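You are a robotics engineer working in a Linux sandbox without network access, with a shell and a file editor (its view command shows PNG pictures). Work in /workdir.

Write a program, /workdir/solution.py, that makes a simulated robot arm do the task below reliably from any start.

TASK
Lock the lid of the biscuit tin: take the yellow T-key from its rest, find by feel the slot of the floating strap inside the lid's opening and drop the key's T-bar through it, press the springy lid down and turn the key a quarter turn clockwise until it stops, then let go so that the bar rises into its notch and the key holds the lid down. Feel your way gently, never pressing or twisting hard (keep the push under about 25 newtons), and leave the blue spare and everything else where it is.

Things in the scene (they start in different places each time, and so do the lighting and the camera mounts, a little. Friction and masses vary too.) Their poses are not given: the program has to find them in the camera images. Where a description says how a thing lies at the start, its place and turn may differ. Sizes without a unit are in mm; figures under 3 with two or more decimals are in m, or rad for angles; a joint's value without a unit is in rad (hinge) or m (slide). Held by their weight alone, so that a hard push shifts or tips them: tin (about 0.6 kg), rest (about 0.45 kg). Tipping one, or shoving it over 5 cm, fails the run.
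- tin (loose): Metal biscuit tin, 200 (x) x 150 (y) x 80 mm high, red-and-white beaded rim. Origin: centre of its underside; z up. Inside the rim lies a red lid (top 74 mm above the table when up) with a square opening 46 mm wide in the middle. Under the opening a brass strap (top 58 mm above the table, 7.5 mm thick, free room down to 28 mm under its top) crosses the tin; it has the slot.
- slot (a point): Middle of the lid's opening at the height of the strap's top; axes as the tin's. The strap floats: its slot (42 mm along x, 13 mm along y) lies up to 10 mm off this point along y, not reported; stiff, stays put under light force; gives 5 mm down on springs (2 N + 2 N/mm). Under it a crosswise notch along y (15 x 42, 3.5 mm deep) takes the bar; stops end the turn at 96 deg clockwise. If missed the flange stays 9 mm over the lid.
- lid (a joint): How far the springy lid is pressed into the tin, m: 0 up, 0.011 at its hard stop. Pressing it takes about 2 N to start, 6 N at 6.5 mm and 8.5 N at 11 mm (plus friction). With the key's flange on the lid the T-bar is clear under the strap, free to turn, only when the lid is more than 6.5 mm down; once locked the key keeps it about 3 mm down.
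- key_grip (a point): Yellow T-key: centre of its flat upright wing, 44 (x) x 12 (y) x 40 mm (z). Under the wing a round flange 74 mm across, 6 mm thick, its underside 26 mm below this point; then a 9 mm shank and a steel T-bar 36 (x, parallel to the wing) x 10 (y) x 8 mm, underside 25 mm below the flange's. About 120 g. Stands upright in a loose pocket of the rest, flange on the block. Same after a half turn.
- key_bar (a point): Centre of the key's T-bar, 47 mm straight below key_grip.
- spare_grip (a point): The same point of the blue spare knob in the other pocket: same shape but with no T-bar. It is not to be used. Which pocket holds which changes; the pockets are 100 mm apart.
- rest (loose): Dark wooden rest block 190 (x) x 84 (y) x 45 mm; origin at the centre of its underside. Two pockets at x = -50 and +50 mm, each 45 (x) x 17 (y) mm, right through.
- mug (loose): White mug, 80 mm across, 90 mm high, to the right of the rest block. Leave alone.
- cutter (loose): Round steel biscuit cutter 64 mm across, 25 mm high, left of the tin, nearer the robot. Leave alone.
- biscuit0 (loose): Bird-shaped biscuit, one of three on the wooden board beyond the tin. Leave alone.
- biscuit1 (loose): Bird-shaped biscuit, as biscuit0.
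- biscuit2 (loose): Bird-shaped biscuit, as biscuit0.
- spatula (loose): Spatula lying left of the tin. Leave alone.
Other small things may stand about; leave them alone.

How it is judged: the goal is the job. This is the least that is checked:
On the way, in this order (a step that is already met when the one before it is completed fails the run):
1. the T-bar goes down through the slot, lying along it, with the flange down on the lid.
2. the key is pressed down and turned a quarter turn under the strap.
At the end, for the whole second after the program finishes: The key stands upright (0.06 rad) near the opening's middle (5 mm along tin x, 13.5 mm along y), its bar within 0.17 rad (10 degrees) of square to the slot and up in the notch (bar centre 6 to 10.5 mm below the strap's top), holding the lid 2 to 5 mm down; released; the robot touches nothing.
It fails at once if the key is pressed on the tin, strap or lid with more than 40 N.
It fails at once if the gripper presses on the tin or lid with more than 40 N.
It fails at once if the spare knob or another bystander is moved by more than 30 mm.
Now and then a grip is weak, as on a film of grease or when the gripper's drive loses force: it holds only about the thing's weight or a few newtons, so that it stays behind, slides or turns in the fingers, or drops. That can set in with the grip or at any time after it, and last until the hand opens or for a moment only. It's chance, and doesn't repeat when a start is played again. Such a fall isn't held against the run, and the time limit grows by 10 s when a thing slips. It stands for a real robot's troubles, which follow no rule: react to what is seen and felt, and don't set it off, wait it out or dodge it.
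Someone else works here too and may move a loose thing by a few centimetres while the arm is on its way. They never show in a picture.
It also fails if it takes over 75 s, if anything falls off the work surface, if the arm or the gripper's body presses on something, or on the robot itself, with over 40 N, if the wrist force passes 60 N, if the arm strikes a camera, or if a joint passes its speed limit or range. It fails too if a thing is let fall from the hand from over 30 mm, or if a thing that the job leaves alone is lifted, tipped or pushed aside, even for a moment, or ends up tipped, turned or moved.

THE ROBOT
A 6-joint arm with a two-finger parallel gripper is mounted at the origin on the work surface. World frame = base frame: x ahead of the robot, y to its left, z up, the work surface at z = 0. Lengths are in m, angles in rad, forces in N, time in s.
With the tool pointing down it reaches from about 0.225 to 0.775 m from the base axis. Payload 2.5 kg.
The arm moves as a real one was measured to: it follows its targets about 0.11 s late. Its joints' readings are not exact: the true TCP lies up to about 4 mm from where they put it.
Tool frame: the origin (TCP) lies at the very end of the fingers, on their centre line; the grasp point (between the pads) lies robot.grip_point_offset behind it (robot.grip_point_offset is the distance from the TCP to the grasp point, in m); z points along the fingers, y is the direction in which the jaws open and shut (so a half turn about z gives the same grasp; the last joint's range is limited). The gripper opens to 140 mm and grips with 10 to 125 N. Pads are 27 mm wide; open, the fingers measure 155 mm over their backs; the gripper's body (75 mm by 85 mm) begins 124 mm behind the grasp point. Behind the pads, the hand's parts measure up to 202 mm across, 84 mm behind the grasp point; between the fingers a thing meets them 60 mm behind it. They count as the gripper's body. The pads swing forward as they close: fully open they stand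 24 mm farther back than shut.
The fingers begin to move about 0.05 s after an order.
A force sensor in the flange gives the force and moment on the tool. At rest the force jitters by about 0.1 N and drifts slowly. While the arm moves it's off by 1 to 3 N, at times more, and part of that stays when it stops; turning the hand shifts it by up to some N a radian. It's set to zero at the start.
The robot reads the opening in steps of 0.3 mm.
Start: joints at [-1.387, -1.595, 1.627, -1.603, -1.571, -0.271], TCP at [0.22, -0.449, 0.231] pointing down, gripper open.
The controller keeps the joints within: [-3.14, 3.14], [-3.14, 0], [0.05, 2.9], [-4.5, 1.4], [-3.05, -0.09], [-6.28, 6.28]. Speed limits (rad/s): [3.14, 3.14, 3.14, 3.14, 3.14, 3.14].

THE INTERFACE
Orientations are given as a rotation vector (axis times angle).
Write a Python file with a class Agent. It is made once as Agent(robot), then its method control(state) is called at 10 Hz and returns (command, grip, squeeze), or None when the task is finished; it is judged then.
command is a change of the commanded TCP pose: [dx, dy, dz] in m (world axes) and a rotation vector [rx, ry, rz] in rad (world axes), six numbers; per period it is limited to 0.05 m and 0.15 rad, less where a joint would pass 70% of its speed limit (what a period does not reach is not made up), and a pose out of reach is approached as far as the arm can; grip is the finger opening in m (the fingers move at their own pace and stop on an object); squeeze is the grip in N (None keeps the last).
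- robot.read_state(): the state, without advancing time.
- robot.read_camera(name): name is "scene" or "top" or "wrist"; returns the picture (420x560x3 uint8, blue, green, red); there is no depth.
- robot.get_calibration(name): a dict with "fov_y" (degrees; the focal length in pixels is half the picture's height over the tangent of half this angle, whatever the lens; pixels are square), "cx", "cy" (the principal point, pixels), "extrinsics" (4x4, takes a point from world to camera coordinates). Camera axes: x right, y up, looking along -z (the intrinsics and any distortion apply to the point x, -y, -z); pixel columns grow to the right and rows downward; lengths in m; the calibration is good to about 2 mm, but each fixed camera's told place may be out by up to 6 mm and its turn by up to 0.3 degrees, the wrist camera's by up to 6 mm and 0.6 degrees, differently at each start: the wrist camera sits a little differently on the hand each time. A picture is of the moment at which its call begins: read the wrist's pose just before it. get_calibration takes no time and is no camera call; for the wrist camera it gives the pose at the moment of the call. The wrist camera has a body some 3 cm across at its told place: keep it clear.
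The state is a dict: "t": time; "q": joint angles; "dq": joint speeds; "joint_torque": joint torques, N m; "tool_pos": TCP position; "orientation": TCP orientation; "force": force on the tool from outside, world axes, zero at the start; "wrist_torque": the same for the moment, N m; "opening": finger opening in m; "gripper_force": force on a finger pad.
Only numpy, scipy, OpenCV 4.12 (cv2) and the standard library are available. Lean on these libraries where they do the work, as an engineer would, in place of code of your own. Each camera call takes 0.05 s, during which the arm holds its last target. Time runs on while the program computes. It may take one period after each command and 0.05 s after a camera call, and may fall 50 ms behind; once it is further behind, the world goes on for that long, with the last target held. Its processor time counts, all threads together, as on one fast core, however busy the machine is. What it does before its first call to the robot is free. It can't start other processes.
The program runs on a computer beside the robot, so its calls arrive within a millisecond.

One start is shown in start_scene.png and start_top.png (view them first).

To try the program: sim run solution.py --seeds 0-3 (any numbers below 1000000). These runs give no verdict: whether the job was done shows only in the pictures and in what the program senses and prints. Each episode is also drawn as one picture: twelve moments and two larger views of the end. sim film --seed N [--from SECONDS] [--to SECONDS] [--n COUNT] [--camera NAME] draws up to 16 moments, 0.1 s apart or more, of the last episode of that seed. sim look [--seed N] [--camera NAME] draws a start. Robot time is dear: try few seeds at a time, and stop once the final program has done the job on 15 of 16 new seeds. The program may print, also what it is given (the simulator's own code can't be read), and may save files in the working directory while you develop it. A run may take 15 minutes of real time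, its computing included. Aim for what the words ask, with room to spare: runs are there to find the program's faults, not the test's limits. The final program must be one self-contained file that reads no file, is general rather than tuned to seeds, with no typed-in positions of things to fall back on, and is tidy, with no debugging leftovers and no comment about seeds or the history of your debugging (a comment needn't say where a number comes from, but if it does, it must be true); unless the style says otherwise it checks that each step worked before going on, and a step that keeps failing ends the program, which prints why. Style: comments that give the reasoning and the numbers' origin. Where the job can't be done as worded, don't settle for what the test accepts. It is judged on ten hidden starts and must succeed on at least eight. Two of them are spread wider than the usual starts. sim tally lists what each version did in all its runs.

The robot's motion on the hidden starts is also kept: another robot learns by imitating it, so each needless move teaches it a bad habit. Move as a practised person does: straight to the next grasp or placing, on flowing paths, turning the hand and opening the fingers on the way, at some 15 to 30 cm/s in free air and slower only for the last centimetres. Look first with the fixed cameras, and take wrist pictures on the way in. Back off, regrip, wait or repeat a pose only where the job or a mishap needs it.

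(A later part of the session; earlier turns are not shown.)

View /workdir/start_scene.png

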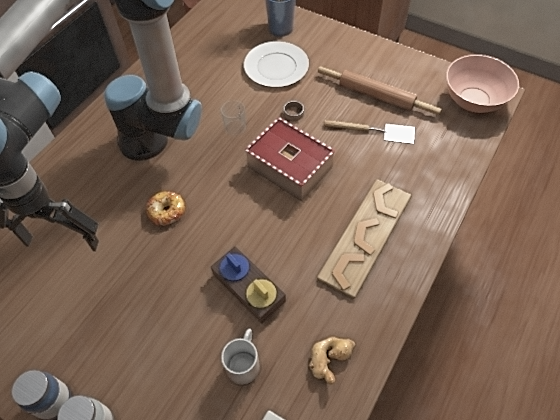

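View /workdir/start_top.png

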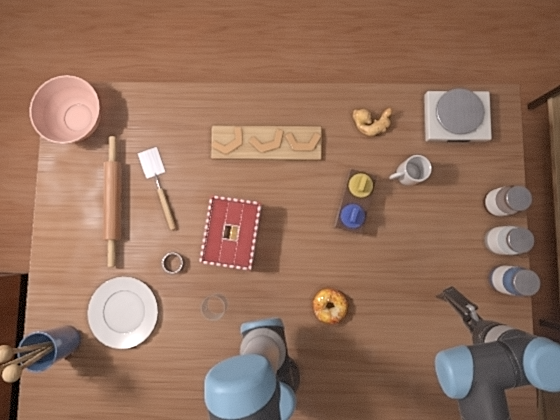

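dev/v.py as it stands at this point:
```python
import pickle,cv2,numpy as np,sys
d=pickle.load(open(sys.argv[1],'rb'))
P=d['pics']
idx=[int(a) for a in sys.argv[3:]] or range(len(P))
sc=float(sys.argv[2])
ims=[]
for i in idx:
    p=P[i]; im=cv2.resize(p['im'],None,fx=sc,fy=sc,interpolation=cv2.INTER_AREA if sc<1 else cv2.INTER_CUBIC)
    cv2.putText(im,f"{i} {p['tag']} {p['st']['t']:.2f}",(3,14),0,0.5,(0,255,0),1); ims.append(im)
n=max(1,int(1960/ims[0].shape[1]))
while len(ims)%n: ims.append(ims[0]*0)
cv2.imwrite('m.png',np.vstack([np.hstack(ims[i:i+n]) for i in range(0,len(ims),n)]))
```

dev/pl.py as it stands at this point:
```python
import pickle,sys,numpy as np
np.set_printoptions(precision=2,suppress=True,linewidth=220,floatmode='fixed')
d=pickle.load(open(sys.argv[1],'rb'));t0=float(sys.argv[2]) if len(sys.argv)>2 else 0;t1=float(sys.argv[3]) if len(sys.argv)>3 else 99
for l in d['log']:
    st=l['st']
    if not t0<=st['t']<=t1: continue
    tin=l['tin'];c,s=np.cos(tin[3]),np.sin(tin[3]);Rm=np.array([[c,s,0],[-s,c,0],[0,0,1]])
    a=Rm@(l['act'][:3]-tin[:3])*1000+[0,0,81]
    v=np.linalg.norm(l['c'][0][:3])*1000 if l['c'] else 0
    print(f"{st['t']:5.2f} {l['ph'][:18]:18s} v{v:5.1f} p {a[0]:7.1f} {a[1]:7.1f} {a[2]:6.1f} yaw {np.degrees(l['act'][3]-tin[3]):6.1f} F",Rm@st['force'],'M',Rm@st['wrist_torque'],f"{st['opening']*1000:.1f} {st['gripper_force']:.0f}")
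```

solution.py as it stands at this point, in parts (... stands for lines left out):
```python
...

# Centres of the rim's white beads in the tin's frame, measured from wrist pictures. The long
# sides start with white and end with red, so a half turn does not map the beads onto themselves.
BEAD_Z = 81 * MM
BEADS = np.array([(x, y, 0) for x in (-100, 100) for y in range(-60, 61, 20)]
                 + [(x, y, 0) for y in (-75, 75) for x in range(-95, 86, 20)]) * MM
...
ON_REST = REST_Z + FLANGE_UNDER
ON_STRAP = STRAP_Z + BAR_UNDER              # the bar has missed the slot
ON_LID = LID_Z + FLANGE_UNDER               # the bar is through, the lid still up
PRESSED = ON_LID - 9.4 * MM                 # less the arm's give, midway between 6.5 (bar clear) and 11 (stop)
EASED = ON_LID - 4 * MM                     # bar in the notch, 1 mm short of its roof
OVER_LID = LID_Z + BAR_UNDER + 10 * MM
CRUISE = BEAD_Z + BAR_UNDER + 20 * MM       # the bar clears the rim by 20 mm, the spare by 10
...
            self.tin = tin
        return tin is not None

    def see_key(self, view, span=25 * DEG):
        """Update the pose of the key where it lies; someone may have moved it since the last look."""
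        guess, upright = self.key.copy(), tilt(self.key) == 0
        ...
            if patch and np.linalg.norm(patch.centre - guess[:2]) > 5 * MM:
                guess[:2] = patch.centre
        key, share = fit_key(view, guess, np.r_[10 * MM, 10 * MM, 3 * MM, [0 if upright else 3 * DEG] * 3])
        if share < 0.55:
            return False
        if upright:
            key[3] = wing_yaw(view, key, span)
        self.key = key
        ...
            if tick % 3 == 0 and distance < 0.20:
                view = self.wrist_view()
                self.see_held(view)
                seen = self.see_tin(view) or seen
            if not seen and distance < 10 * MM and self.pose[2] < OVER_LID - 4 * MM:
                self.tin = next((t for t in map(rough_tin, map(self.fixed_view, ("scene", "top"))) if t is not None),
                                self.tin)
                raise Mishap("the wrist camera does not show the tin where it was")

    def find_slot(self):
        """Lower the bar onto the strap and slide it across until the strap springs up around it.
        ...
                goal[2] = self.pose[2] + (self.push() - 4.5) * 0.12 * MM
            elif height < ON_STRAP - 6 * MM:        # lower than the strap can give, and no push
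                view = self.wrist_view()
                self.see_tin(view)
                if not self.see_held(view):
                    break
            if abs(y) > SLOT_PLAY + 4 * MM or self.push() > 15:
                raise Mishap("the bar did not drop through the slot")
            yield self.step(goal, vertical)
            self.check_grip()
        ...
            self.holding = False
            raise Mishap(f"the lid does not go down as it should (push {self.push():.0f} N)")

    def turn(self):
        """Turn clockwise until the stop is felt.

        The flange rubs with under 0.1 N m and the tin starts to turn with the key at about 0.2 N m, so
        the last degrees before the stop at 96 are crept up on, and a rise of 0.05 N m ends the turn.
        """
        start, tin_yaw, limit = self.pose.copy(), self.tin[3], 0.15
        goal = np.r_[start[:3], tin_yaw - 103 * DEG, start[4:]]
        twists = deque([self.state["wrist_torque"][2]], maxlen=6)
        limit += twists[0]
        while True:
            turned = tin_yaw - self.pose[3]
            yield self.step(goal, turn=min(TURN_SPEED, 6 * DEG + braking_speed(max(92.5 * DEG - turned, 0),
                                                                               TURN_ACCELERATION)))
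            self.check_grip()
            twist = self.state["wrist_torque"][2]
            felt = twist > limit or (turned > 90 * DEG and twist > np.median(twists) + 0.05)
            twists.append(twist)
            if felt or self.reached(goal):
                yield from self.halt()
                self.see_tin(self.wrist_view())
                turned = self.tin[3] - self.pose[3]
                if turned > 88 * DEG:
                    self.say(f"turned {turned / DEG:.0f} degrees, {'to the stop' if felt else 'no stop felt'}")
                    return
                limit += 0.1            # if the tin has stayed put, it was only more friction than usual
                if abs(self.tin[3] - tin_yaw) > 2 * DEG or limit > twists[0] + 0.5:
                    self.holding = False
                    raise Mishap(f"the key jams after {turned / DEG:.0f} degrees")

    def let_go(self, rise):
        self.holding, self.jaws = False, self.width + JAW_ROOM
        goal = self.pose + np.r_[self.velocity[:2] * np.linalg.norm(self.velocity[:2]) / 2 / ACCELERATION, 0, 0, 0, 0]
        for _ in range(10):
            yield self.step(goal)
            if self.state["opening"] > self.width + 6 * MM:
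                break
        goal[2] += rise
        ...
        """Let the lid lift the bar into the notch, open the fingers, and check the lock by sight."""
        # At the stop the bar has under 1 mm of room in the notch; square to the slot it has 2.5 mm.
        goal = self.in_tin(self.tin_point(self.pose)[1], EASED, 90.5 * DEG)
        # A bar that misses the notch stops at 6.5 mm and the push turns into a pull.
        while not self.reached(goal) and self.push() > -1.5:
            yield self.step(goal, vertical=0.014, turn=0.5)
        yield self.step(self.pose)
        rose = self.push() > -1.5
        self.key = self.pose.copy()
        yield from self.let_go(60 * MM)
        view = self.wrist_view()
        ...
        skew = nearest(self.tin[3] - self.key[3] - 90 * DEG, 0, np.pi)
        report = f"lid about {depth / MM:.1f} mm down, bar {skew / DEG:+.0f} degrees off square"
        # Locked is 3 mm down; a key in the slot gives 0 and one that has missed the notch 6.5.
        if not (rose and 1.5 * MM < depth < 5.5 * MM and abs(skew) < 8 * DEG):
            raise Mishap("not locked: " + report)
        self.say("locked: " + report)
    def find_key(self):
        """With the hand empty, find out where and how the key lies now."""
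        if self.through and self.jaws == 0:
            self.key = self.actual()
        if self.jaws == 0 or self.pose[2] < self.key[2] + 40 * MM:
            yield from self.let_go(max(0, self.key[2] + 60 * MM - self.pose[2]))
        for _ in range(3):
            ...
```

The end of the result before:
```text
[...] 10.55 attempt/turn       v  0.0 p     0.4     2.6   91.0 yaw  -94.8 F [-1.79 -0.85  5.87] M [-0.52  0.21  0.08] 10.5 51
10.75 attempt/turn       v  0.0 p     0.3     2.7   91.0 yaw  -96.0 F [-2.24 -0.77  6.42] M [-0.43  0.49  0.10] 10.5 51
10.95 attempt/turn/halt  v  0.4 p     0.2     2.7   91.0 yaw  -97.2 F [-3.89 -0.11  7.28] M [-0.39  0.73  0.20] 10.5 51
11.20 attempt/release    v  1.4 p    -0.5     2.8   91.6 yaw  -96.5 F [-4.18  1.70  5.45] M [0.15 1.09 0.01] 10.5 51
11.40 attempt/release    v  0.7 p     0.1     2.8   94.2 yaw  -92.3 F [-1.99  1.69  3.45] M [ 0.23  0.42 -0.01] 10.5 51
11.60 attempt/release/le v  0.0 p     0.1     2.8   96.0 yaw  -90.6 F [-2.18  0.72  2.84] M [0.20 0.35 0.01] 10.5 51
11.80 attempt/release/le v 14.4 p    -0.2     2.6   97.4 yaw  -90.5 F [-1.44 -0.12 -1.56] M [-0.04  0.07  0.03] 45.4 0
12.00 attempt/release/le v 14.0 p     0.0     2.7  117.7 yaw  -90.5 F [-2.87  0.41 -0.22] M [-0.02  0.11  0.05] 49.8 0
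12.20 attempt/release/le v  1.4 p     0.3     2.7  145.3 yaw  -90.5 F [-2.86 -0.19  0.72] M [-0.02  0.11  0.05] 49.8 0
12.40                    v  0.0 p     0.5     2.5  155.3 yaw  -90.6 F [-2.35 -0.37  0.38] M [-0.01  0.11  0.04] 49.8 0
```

```bash
cd /workdir; python3 - <<'E'
s=open('solution.py').read()
def rep(a,b):
    global s
    assert s.count(a)==1,a
    s=s.replace(a,b)
rep('BEAD_Z = 81 * MM','BEAD_Z = 82 * MM')
rep('PRESSED = ON_LID - 9.4 * MM ','PRESSED = ON_LID - 9.2 * MM ')
rep('''EASED = ON_LID - 4 * MM                     # bar in the notch, 1 mm short of its roof''',
    '''EASED = ON_LID - 4.5 * MM                   # the bar 2 mm into the notch, 1.5 mm short of its roof''')
a=s.index('    def turn(self):');b=s.index('    def let_go(')
s=s[:a]+'''    def turn(self):
        """Turn clockwise until the stop is felt.

        The flange rubs with under 0.1 N m and the tin starts to turn with the key at about 0.2 N m, so the
        last degrees before the stop at 96 are crept up on. There a rise of 0.05 N m ends the turn, or a
        sideways 1 N (0.25 N m at the wrist) if one end of the bar meets its stop first.
        """
        start, tin_yaw = self.pose.copy(), self.tin[3]
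        goal = np.r_[start[:3], tin_yaw - 103 * DEG, start[4:]]
        moments, jam = deque([self.state["wrist_torque"]], maxlen=5), 0.17
        unloaded = moments[0][2]
        while True:
            turned = tin_yaw - self.pose[3]
            yield self.step(goal, turn=min(TURN_SPEED, 6 * DEG + braking_speed(max(93 * DEG - turned, 0),
                                                                               TURN_ACCELERATION)))
            self.check_grip()
            moment = self.state["wrist_torque"]
            rise = moment - np.median(moments, axis=0)
            moments.append(moment)
            at_stop = turned > 94.5 * DEG and (rise[2] > 0.05 or np.linalg.norm(rise[:2]) > 0.25)
            # Turning the hand shifts the reading by up to about 0.06 N m a radian.
            stiff = moment[2] - unloaded > jam + 0.06 * (start[3] - self.pose[3])
            if not (at_stop or stiff or self.reached(goal)):
                continue
            yield from self.halt()
            self.see_tin(self.wrist_view())
            turned, dragged = self.tin[3] - self.pose[3], abs(self.tin[3] - tin_yaw) > 1.5 * DEG
            if at_stop or turned > (88 if dragged else 94.5) * DEG:
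                self.say(f"turned {turned / DEG:.0f} degrees")
                return
            jam += 0.1          # if the tin has stayed put, it was only more friction than usual
            if dragged or jam > 0.5:
                self.holding = False
                raise Mishap(f"the key jams after {turned / DEG:.0f} degrees")

'''+s[b:]
rep('''        # A bar that misses the notch stops at 6.5 mm and the push turns into a pull.
''','''        # A bar that misses the notch stops at 6.5 mm, and the push would turn into a pull on the tin.
''')
rep('''        yield self.step(self.pose)
        rose = self.push() > -1.5
''','')
rep('if not (rose and 1.5 * MM < depth < 5.5 * MM and','if not (1.5 * MM < depth < 5 * MM and')
rep('def see_key(self, view, span=25 * DEG):','def see_key(self, view, span=25 * DEG, least_share=0.55):')
rep('''        if share < 0.55:
            return False
        if upright:''','''        if share < least_share:
            return False
        if upright:''')
rep('''            self.see_tin(view)
            patch = view.key_near(self.pose[:2], ON_REST - 15 * MM, 0.15)
''','''            self.see_tin(view)
            if tilt(self.key) == 0 and self.see_key(view, least_share=0.85):     # it still stands where it did
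                key = self.key
                break
            patch = view.key_near(self.pose[:2], ON_REST - 15 * MM, 0.15)
''')
rep('''            self.key = self.actual()
''','''            self.key = np.r_[self.actual()[:4], 0, 0]
''')
open('solution.py','w').write(s)
E
cat > dev/fault.py <<'E'


# development only: loosen the fingers for a while, hiding that from the program as grease would
FAULTS = __FAULTS__
Traced = Agent
class Agent(Traced):
    def control(s, st):
        if not hasattr(s, 'fault'):
            s.fault = None; s.n = 0; s.left = None
        if s.left:
            st = dict(st); st['opening'] = s.width - 0.0015; st['gripper_force'] = 50.0
        c = Traced.control(s, st)
        if c is None: return None
        if s.fault is None:
            s.fault = FAULTS[int(s.log[0]['tin'][0] * 1e6) % len(FAULTS)]; print('FAULT', s.fault)
        phase, tick, opening, ticks = s.fault
        if s.left is None and phase in s.where():
            s.n += 1
            if s.n > tick: s.left = ticks + 1; print('fault on at', round(st['t'], 2), s.tin_point(s.actual()) * 1000)
        if s.left:
            s.left = s.left - 1 if c[1] == 0 else 0
            if s.left: return c[0], opening * MM, c[2]
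        return c
E
cat > dev/f.sh <<'E'
#!/bin/bash
# f.sh "faults" seeds
cd /workdir; (cat solution.py dev/trace.py; sed "s/__FAULTS__/$1/" dev/fault.py) > dev/runf.py; sim run dev/runf.py --seeds $2
E
chmod +x dev/f.sh
dev/f.sh "[('lift',0,14,4)]" 118; dev/f.sh "[('carry',6,16,2)]" 10-11;  dev/f.sh "[('carry',11,16,2)]" 13
```

```text
seed 118: stopped at 4.17 s: the force at the wrist passed 60 N (4.17 s)
  peaks (forces smoothed over 0.04 s; joint_speed as a share of its limit): {'wrist_N': 61.74, 'joint_speed': 0.31}
  printed:
    FAULT ('lift', 0, 14, 4)
    fault on at 2.85 [-262.36  500.61   66.96]
      3.1 s  the key has slid 22 mm in the fingers
      4.1 s  the grip is too weak to carry the key
seed 118 drawn, picture: /workdir/pics/film_25_118.png
1 run
seed 10: stopped at 5.82 s: the force at the wrist passed 60 N (5.82 s, 0.2 s of it while the program computed)
  peaks (forces smoothed over 0.04 s; joint_speed as a share of its limit): {'wrist_N': 65.35, 'joint_speed': 0.25}
  printed:
    FAULT ('carry', 6, 16, 2)
    fault on at 3.1 [  42.28 -384.97  152.91]
      3.4 s  the fingers have lost their hold on the key
      4.0 s  the key is found, leaning 26 degrees
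      5.8 s  the hand met something on its way to the key
seed 11: ran (24.52 s, 0.42 s of it while the program computed)
  peaks (forces smoothed over 0.04 s; joint_speed as a share of its limit): {'wrist_N': 5.75, 'joint_speed': 0.6}
  printed:
    FAULT ('carry', 6, 16, 2)
    fault on at 3.4 [ 215.79 -333.06  153.01]
      3.7 s  the fingers have lost their hold on the key
      4.3 s  the key is found, leaning 14 degrees
      6.1 s  the hand met something on its way to the key
      6.8 s  the key is found, leaning 38 degrees
     12.2 s  the key has slid 2 mm in the fingers
     15.7 s  through the slot, -7.1 mm off the middle
     16.7 s  the key is in the slot, leaning 0 degrees
     22.0 s  turned 96 degrees
     23.2 s  locked: lid about 3.6 mm down, bar +1 degrees off square
    /workdir/data/run_394_201.pkl cpu max 0.555
seed 10 drawn, picture: /workdir/pics/film_27_10.png
seed 11 drawn, picture: /workdir/pics/film_27_11.png
2 run
seed 13: ran (15.51 s, 0.31 s of it while the program computed)
  peaks (forces smoothed over 0.04 s; joint_speed as a share of its limit): {'wrist_N': 35.74, 'joint_speed': 0.42}; upsets: ['tin was moved 32 mm at 3.5 s']
  printed:
    FAULT ('carry', 11, 16, 2)
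      3.7 s  the key has slid 5 mm in the fingers
    fault on at 3.95 [ 24.58 -74.03 153.78]
      4.0 s  the key has slid 5 mm in the fingers
      4.4 s  the key has slid 13 mm in the fingers
      4.5 s  the key met something on its way to the opening
      5.0 s  the key has slid 11 mm in the fingers
      5.6 s  the grip is too weak to carry the key
      6.0 s  the key is found, leaning 12 degrees
     10.2 s  through the slot, -10.0 mm off the middle
     13.0 s  turned 96 degrees
     14.2 s  locked: lid about 3.6 mm down, bar +1 degrees off square
    /workdir/data/run_498_44.pkl cpu max 0.657
seed 13 drawn, picture: /workdir/pics/film_28_13.png
1 run
```

View /workdir/pics/film_27_10.png

```bash
cd /workdir; sed -i "s/f\"{i} {p\['tag'\]}/f\"{i} {p['tag'].split('\/')[-2] if '\/' in p['tag'] else p['tag']}/" dev/v.py; python3 dev/v.py data/run_498_44.pkl 0.7 $(seq 5 19); cp m.png m2.png; python3 dev/v.py data/run_394_201.pkl 0.7 $(seq 4 28); python3 dev/pl.py data/run_498_44.pkl 3.3 6 | cut -c1-140;  python3 dev/pl.py data/run_394_201.pkl 3.3 12 | cut -c1-140
```

View /workdir/m2.png

View /workdir/m.png

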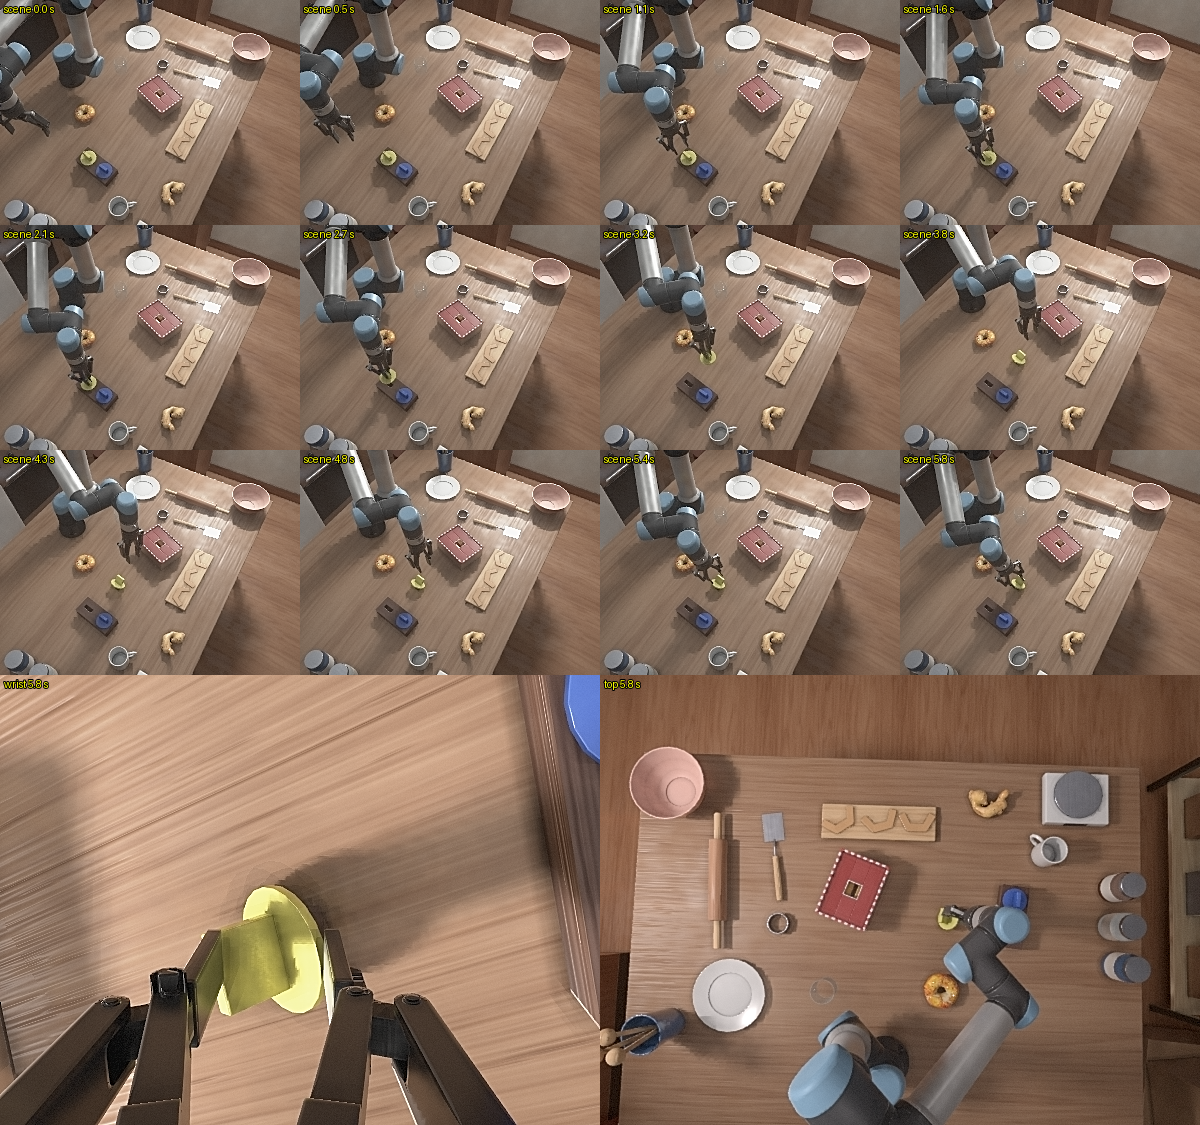

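```text
 3.30 attempt/carry      v 30.0 p    46.3  -282.8  151.6 yaw   -0.4 F [ 1.12 -2.90 -0.60] M [-0.05  0.00  0.03] 10.5 49
 3.40 attempt/carry      v 30.0 p    41.4  -253.5  151.9 yaw   -0.1 F [ 1.56 -1.13 -2.05] M [-0.01  0.01  0.03] 10.5 49
 3.50 attempt/carry      v 30.0 p    36.4  -223.9  152.0 yaw   -0.0 F [-0.18 -0.41 -0.82] M [-0.01  0.00  0.05] 11.9 10
 3.60 attempt/carry      v 30.0 p    31.4  -194.4  152.0 yaw   -0.0 F [ 2.02 -0.45 -1.11] M [-0.00  0.01  0.05] 9.8 56
 3.70 attempt/carry      v 30.4 p    40.1  -131.4  148.7 yaw   -0.2 F [-0.21 -1.80 -3.14] M [-0.01 -0.01  0.04] 9.8 56
 3.85 attempt/carry      v 25.7 p    33.2   -98.1  149.6 yaw   -0.1 F [ 1.78 -2.84 -2.79] M [-0.27 -0.17  0.04] 9.8 56
 3.95 attempt/carry      v 20.3 p    24.6   -74.0  152.8 yaw   -0.0 F [ 0.09 -1.07  0.78] M [0.00 0.08 0.03] 9.8 56
 4.05 attempt/carry      v 14.3 p    16.0   -51.2  148.9 yaw    0.1 F [ 0.82 -1.62  0.28] M [0.07 0.07 0.04] 10.5 50
 4.20 attempt/carry      v  8.6 p     7.8   -30.2  144.9 yaw    0.1 F [ 0.93 -1.07 -0.26] M [-0.07  0.04  0.03] 10.5 50
 4.30 attempt/carry      v  9.9 p     3.8   -19.6  141.8 yaw    0.0 F [ 1.84 -0.98  2.08] M [ 0.08 -0.00  0.06] 9.2 49
 4.40 attempt/carry      v  5.5 p     6.5   -12.7  128.4 yaw    0.0 F [ 2.14 -0.76  6.12] M [ 0.01 -0.07  0.02] 9.2 49
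 4.55 attempt/lift       v  4.6 p     5.5    -9.9  121.2 yaw    0.0 F [ 1.00  3.02 35.04] M [ 1.08 -0.22  0.06] 9.2 55
 4.65 attempt/lift       v 11.8 p     3.9    -9.7  121.2 yaw    0.0 F [ 6.00  2.64 27.26] M [ 1.15 -2.04  0.11] 9.2 54
 4.75 attempt/lift       v 13.5 p     0.9    -9.8  123.8 yaw    0.0 F [1.74 0.15 3.91] M [ 0.48 -0.52  0.07] 9.2 49
 4.85 attempt/lift       v  7.5 p     0.2    -9.9  133.6 yaw    0.0 F [ 1.27 -0.13 -0.64] M [ 0.07 -0.07  0.01] 9.2 48
 4.95 attempt/lift       v  0.5 p    -0.6   -10.0  135.0 yaw    0.0 F [ 1.45 -1.40 -0.76] M [-0.01 -0.01  0.03] 9.2 48
 5.10 attempt/lift       v  6.0 p    -0.3   -10.1  143.3 yaw   -0.0 F [ 2.08 -1.54 -0.43] M [-0.02 -0.03  0.05] 9.2 48
 5.20 attempt/lift       v  6.0 p    -0.0   -10.0  142.8 yaw    0.0 F [ 1.20 -0.58 -0.06] M [-0.00  0.08  0.03] 9.2 48
 5.30 attempt/lift       v  6.0 p    -0.0   -10.0  138.0 yaw    0.0 F [ 1.19 -0.43 -0.49] M [-0.00  0.07  0.03] 9.2 48
 5.40 attempt/lift       v  6.0 p    -0.0   -10.0  132.1 yaw    0.0 F [ 1.11 -1.49 -0.50] M [-0.00  0.05  0.03] 9.2 48
 5.50 attempt/lift       v  3.5 p    -0.0   -10.0  126.1 yaw   -0.0 F [ 1.26 -0.78 -0.16] M [0.00 0.07 0.03] 9.2 48
 5.60 attempt/find_key/l v  0.0 p    -0.0   -10.0  120.8 yaw    0.0 F [ 0.83 -0.53  3.44] M [0.15 0.31 0.04] 9.2 48
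 5.70 attempt/find_key/l v  7.2 p     0.0    -9.9  117.6 yaw    0.0 F [ 1.75 -0.76 -0.47] M [-0.01  0.03  0.02] 19.0 0
 5.80 attempt/find_key/l v  6.1 p    -0.3   -10.0  118.1 yaw    0.0 F [ 1.32 -0.48 -0.61] M [0.06 0.05 0.03] 43.7 0
 5.90 attempt/find_key/l v  0.0 p    -0.1   -10.0  123.7 yaw   -0.0 F [ 0.01 -0.59  0.77] M [-0.02  0.04  0.02] 49.8 0
 6.00 attempt/pick       v  5.2 p    -4.1    -9.9  158.6 yaw -180.0 F [ 1.17 -0.53  1.01] M [-0.02  0.03  0.03] 49.8 0
 3.30 attempt/carry      v 30.0 p   232.2  -357.8  151.6 yaw    2.4 F [ 1.22 -0.44 -1.44] M [-0.03 -0.02 -0.00] 10.5 49
 3.40 attempt/carry      v 30.0 p   215.8  -333.1  152.0 yaw    1.1 F [ 1.05  0.76 -1.30] M [-0.00 -0.00 -0.00] 10.5 49
 3.50 attempt/carry      v 30.0 p   199.2  -308.1  152.1 yaw    0.2 F [ 1.10 -0.40  1.24] M [-0.00 -0.00 -0.00] 10.5 50
 3.60 attempt/carry      v 30.0 p   182.6  -283.1  152.1 yaw    0.0 F [ 1.45 -0.88  0.67] M [-0.00 -0.00 -0.01] 10.5 50
 3.70 attempt/find_key/l v 27.1 p   166.0  -258.2  152.1 yaw    0.0 F [-0.61  1.04  0.69] M [-0.00  0.01  0.01] 6.1 0
 3.80 attempt/find_key/l v 21.1 p   149.7  -233.7  152.1 yaw    0.0 F [ 0.66  0.34 -1.17] M [ 0.02  0.02 -0.00] 10.2 0
 3.90 attempt/find_key/l v 15.1 p   134.9  -211.8  152.1 yaw    0.0 F [ 0.94  1.08 -1.39] M [ 0.07  0.05 -0.01] 34.9 0
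 4.00 attempt/find_key/l v  9.1 p   123.1  -194.3  152.1 yaw    0.0 F [1.46 1.45 0.68] M [ 0.07  0.07 -0.00] 49.8 0
 4.10 attempt/find_key/l v  2.4 p   114.6  -181.7  152.1 yaw    0.0 F [ 1.15  0.01 -0.03] M [ 0.07  0.07 -0.00] 49.8 0
 4.20 attempt/find_key/l v  0.0 p   109.5  -174.2  152.1 yaw    0.0 F [ 0.07  0.80 -0.65] M [ 0.08  0.06 -0.00] 49.8 0
 4.30 attempt/pick       v  7.6 p   106.7  -171.5  151.2 yaw    0.0 F [ 0.48  0.45 -0.64] M [ 0.03  0.04 -0.01] 49.8 0
 4.72 attempt/pick       v 14.3 p   107.4  -171.7  150.5 yaw   -0.1 F [ 0.56  1.15 -0.04] M [0.14 0.07 0.00] 49.8 0
 4.83 attempt/pick       v 21.4 p   112.6  -176.6  147.8 yaw   -0.8 F [-0.28  1.60  0.11] M [0.03 0.09 0.01] 49.8 0
 4.92 attempt/pick       v 28.1 p   123.0  -186.5  144.8 yaw   -1.7 F [ 0.08  1.08 -0.07] M [-0.08  0.09  0.00] 49.8 0
 5.08 attempt/pick       v 23.2 p   140.5  -203.2  141.6 yaw   -2.5 F [-1.88  0.84  0.61] M [0.08 0.22 0.03] 49.8 0
 5.17 attempt/pick       v 17.4 p   157.5  -219.6  139.2 yaw   -2.4 F [0.45 0.98 1.12] M [-0.32 -0.01 -0.01] 49.8 0
 5.28 attempt/pick       v 11.6 p   173.9  -235.9  136.4 yaw   -2.3 F [ 1.83 -1.37 -0.26] M [-0.51 -0.07 -0.03] 49.8 0
 5.42 attempt/pick       v  6.0 p   188.4  -250.7  133.0 yaw   -2.2 F [0.68 0.11 1.05] M [-0.47  0.02 -0.00] 49.8 0
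 5.53 attempt/pick       v 10.1 p   195.3  -257.4  130.4 yaw   -2.1 F [ 1.73 -0.45 -0.10] M [-0.71 -0.07 -0.02] 49.8 0
 5.62 attempt/pick       v 17.3 p   199.5  -261.6  126.0 yaw   -2.0 F [ 1.17 -1.69  0.84] M [-0.80 -0.12 -0.03] 49.8 0
 5.78 attempt/pick       v 19.3 p   200.6  -262.6  114.7 yaw   -2.0 F [ 1.21 -1.96  1.93] M [-0.67 -0.06 -0.03] 49.8 0
 5.88 attempt/pick       v 13.5 p   200.7  -262.5   99.6 yaw   -2.0 F [ 1.90 -1.05  1.02] M [-0.70 -0.04 -0.01] 49.8 0
 5.97 attempt/pick       v  9.5 p   200.4  -262.4   82.1 yaw   -2.0 F [ 0.79 -0.58 -0.89] M [-0.75 -0.03 -0.01] 49.8 0
 6.12 attempt/find_key/l v  2.3 p   200.3  -262.4   66.5 yaw   -2.0 F [-0.13 -4.38 12.44] M [-0.51  0.27  0.10] 50.2 5
 6.22 attempt/find_key/l v  4.9 p   200.2  -262.4   59.3 yaw   -2.0 F [ 1.29 -0.53 -1.13] M [-0.75 -0.02  0.00] 49.8 0
 6.33 attempt/find_key/l v 12.1 p   200.0  -262.3   57.2 yaw   -2.0 F [ 0.98 -1.22 -0.96] M [-0.77 -0.03 -0.00] 49.8 0
 6.42 attempt/find_key/l v 15.0 p   200.0  -262.3   62.0 yaw   -2.0 F [ 0.96 -0.36 -1.94] M [-0.77 -0.03 -0.01] 49.8 0
 6.53 attempt/find_key/l v 12.0 p   200.2  -262.3   73.2 yaw   -2.0 F [-0.08 -0.70 -1.53] M [-0.75 -0.03 -0.01] 49.8 0
 6.62 attempt/find_key/l v  6.0 p   200.4  -262.4   87.0 yaw   -1.9 F [-0.48  0.52 -0.94] M [-0.71 -0.04 -0.00] 49.8 0
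 6.72 attempt/find_key/l v  0.0 p   200.5  -262.4   98.4 yaw   -1.9 F [ 1.52  0.07 -0.62] M [-0.70 -0.03 -0.01] 49.8 0
 6.83 attempt/pick       v  7.2 p   206.0  -259.0   97.1 yaw   88.6 F [ 1.11  0.20 -0.40] M [-0.70 -0.02  0.00] 49.8 0
 7.27 attempt/pick       v 13.0 p   205.8  -258.9   98.5 yaw   88.6 F [ 1.04  0.64 -1.91] M [-0.77 -0.02  0.00] 60.0 0
 7.37 attempt/pick       v  7.0 p   205.9  -258.9  105.5 yaw   88.6 F [ 1.03 -0.43 -2.71] M [-0.77 -0.03 -0.01] 81.4 0
 7.47 attempt/pick       v  7.0 p   206.2  -259.0  116.2 yaw   88.6 F [ 0.96 -1.27  0.01] M [-0.69 -0.03 -0.01] 82.0 0
 7.62 attempt/pick       v 13.8 p   205.9  -257.6  123.8 yaw   89.1 F [ 0.85 -1.86 -0.43] M [-0.81 -0.03 -0.01] 82.0 0
 7.72 attempt/pick       v  7.5 p   204.1  -250.6  124.3 yaw   91.1 F [ 0.56 -1.30 -0.04] M [-0.84 -0.06 -0.01] 82.0 0
 7.82 attempt/pick       v  0.4 p   201.4  -239.4  124.3 yaw   95.1 F [ 1.04 -0.42  0.31] M [-0.64 -0.05 -0.01] 82.0 0
 7.97 attempt/pick       v  0.9 p   199.4  -230.6  124.3 yaw  101.7 F [ 0.34  0.06 -0.20] M [-0.64 -0.10 -0.01] 82.0 0
 8.07 attempt/pick       v  0.9 p   199.4  -229.3  124.3 yaw  108.0 F [ 1.40 -1.17  0.14] M [-0.53 -0.22 -0.01] 82.0 0
 8.17 attempt/pick       v  2.6 p   199.5  -229.0  124.3 yaw  115.1 F [2.65 0.14 0.01] M [-0.45 -0.26 -0.02] 82.0 0
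 8.32 attempt/pick       v  0.8 p   199.6  -229.2  124.3 yaw  123.3 F [ 2.01 -0.41  0.11] M [-0.39 -0.26 -0.01] 82.0 0
 8.42 attempt/pick       v  0.8 p   199.7  -230.4  124.3 yaw  129.7 F [1.60 0.10 0.16] M [-0.33 -0.28 -0.02] 82.0 0
 8.52 attempt/pick       v  1.8 p   199.8  -230.6  124.3 yaw  136.8 F [ 2.11  0.61 -0.79] M [-0.24 -0.28 -0.01] 82.0 0
 8.67 attempt/pick       v  0.8 p   199.9  -230.7  124.3 yaw  145.0 F [1.59 1.07 0.71] M [-0.19 -0.24 -0.00] 82.0 0
 8.77 attempt/pick       v  0.8 p   200.4  -231.1  124.3 yaw  151.5 F [1.07 1.90 0.27] M [-0.12 -0.23 -0.01] 82.0 0
 8.87 attempt/pick       v  1.1 p   200.6  -231.2  124.3 yaw  158.6 F [1.94 2.01 1.04] M [-0.06 -0.18 -0.02] 82.0 0
 9.02 attempt/pick       v  0.5 p   200.6  -231.2  124.4 yaw  166.5 F [1.21 0.74 0.09] M [-0.03 -0.16 -0.02] 82.0 0
 9.12 attempt/pick       v  0.3 p   200.8  -231.4  124.4 yaw  171.4 F [0.63 0.80 0.31] M [-0.02 -0.08 -0.01] 82.0 0
 9.22 attempt/pick       v  7.2 p   200.8  -231.4  124.4 yaw  175.3 F [1.06 1.95 0.81] M [-0.01 -0.02 -0.00] 82.0 0
 9.37 attempt/pick       v 14.4 p   201.0  -231.4  123.1 yaw  178.1 F [-0.17  2.11  1.17] M [-0.06  0.01 -0.01] 82.0 0
 9.47 attempt/pick       v 20.0 p   201.3  -231.1  115.8 yaw  178.9 F [0.64 2.56 0.45] M [ 0.01 -0.03 -0.01] 82.0 0
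 9.57 attempt/pick       v 16.5 p   201.4  -231.1  101.7 yaw  179.1 F [1.05 1.82 1.27] M [ 0.00 -0.03 -0.01] 82.0 0
 9.72 attempt/pick       v 11.5 p   201.1  -231.1   80.9 yaw  179.2 F [0.59 2.93 1.32] M [ 0.03 -0.03 -0.01] 82.0 0
 9.82 attempt/pick       v  8.1 p   200.9  -231.3   67.2 yaw  179.1 F [ 0.99  1.59 -0.10] M [-0.06 -0.02 -0.01] 82.0 0
 9.92 attempt/pick       v  5.7 p   200.7  -231.4   55.6 yaw  179.1 F [-0.58  1.06  0.54] M [-0.02 -0.03 -0.02] 82.0 0
10.02 attempt/pick       v  3.2 p   200.7  -231.4   47.3 yaw  179.1 F [0.35 2.33 0.75] M [-0.01 -0.03 -0.01] 82.0 0
10.12 attempt/pick       v  0.0 p   200.7  -231.4   41.7 yaw  179.1 F [1.13 2.95 0.94] M [-0.02 -0.03 -0.02] 82.0 0
10.22 attempt/pick       v  0.0 p   200.7  -231.4   38.6 yaw  179.1 F [1.82 2.37 0.55] M [-0.01 -0.02 -0.02] 72.2 0
10.32 attempt/pick       v  0.0 p   200.7  -231.4   37.9 yaw  179.1 F [1.51 2.58 1.27] M [-0.02 -0.02 -0.02] 47.1 0
10.42 attempt/lift       v  7.2 p   201.0  -231.4   38.1 yaw  179.1 F [0.44 2.71 4.95] M [-0.09  0.13 -0.05] 41.4 50
10.52 attempt/lift       v 14.4 p   200.6  -231.4   39.3 yaw  179.1 F [ 1.10  3.50 -1.69] M [-0.02 -0.01 -0.02] 41.4 49
10.62 attempt/lift       v 21.6 p   200.4  -231.4   46.4 yaw  179.1 F [ 0.51  1.97 -2.15] M [-0.04 -0.03 -0.01] 41.4 49
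10.72 attempt/lift       v 26.3 p   200.6  -231.4   60.6 yaw  179.1 F [ 0.73  2.27 -2.90] M [-0.03 -0.03 -0.03] 41.4 49
10.82 attempt/carry      v 21.5 p  -200.8   231.4   81.6 yaw   -0.9 F [ 0.14 -2.75 -1.90] M [ 0.04  0.04 -0.02] 41.4 49
10.97 attempt/carry      v 20.3 p  -200.0   230.1  109.4 yaw   -0.9 F [-2.04 -3.24 -1.51] M [ 0.05  0.09 -0.03] 41.4 49
11.07 attempt/carry      v 23.4 p  -194.9   224.6  126.4 yaw   -0.8 F [-0.71 -2.36  0.56] M [ 0.12  0.13 -0.03] 41.4 49
11.17 attempt/carry      v 29.2 p  -185.2   214.2  140.3 yaw   -0.7 F [-0.49 -2.35  0.43] M [ 0.35  0.12 -0.03] 41.4 49
11.27 attempt/carry      v 30.3 p  -170.8   198.4  148.6 yaw   -0.7 F [-3.03 -0.65 -0.04] M [ 0.52  0.12 -0.04] 41.4 49
11.37 attempt/carry      v 30.3 p  -152.3   178.0  151.3 yaw   -0.6 F [-0.44 -0.98 -0.39] M [ 0.61  0.03 -0.01] 41.4 49
11.47 attempt/carry      v 30.3 p  -128.2   160.5  151.9 yaw   -0.8 F [-0.69 -2.08 -1.17] M [ 0.73 -0.01 -0.01] 41.4 49
11.62 attempt/carry      v 30.3 p  -105.8   135.0  152.1 yaw   -0.7 F [-2.23 -0.87 -0.36] M [ 0.99  0.16 -0.08] 41.4 49
11.72 attempt/carry      v 30.3 p   -88.7   114.7  152.0 yaw   -0.6 F [-2.43  0.09  0.32] M [ 0.99  0.03 -0.02] 41.4 49
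11.82 attempt/carry      v 28.0 p   -69.9    93.0  153.0 yaw   -0.3 F [-2.84 -0.05  0.06] M [ 1.08  0.01 -0.02] 41.4 49
11.97 attempt/carry      v 22.0 p   -48.2    67.5  153.1 yaw   -0.1 F [-0.81  0.24  0.89] M [ 1.26  0.14 -0.09] 41.4 49
```

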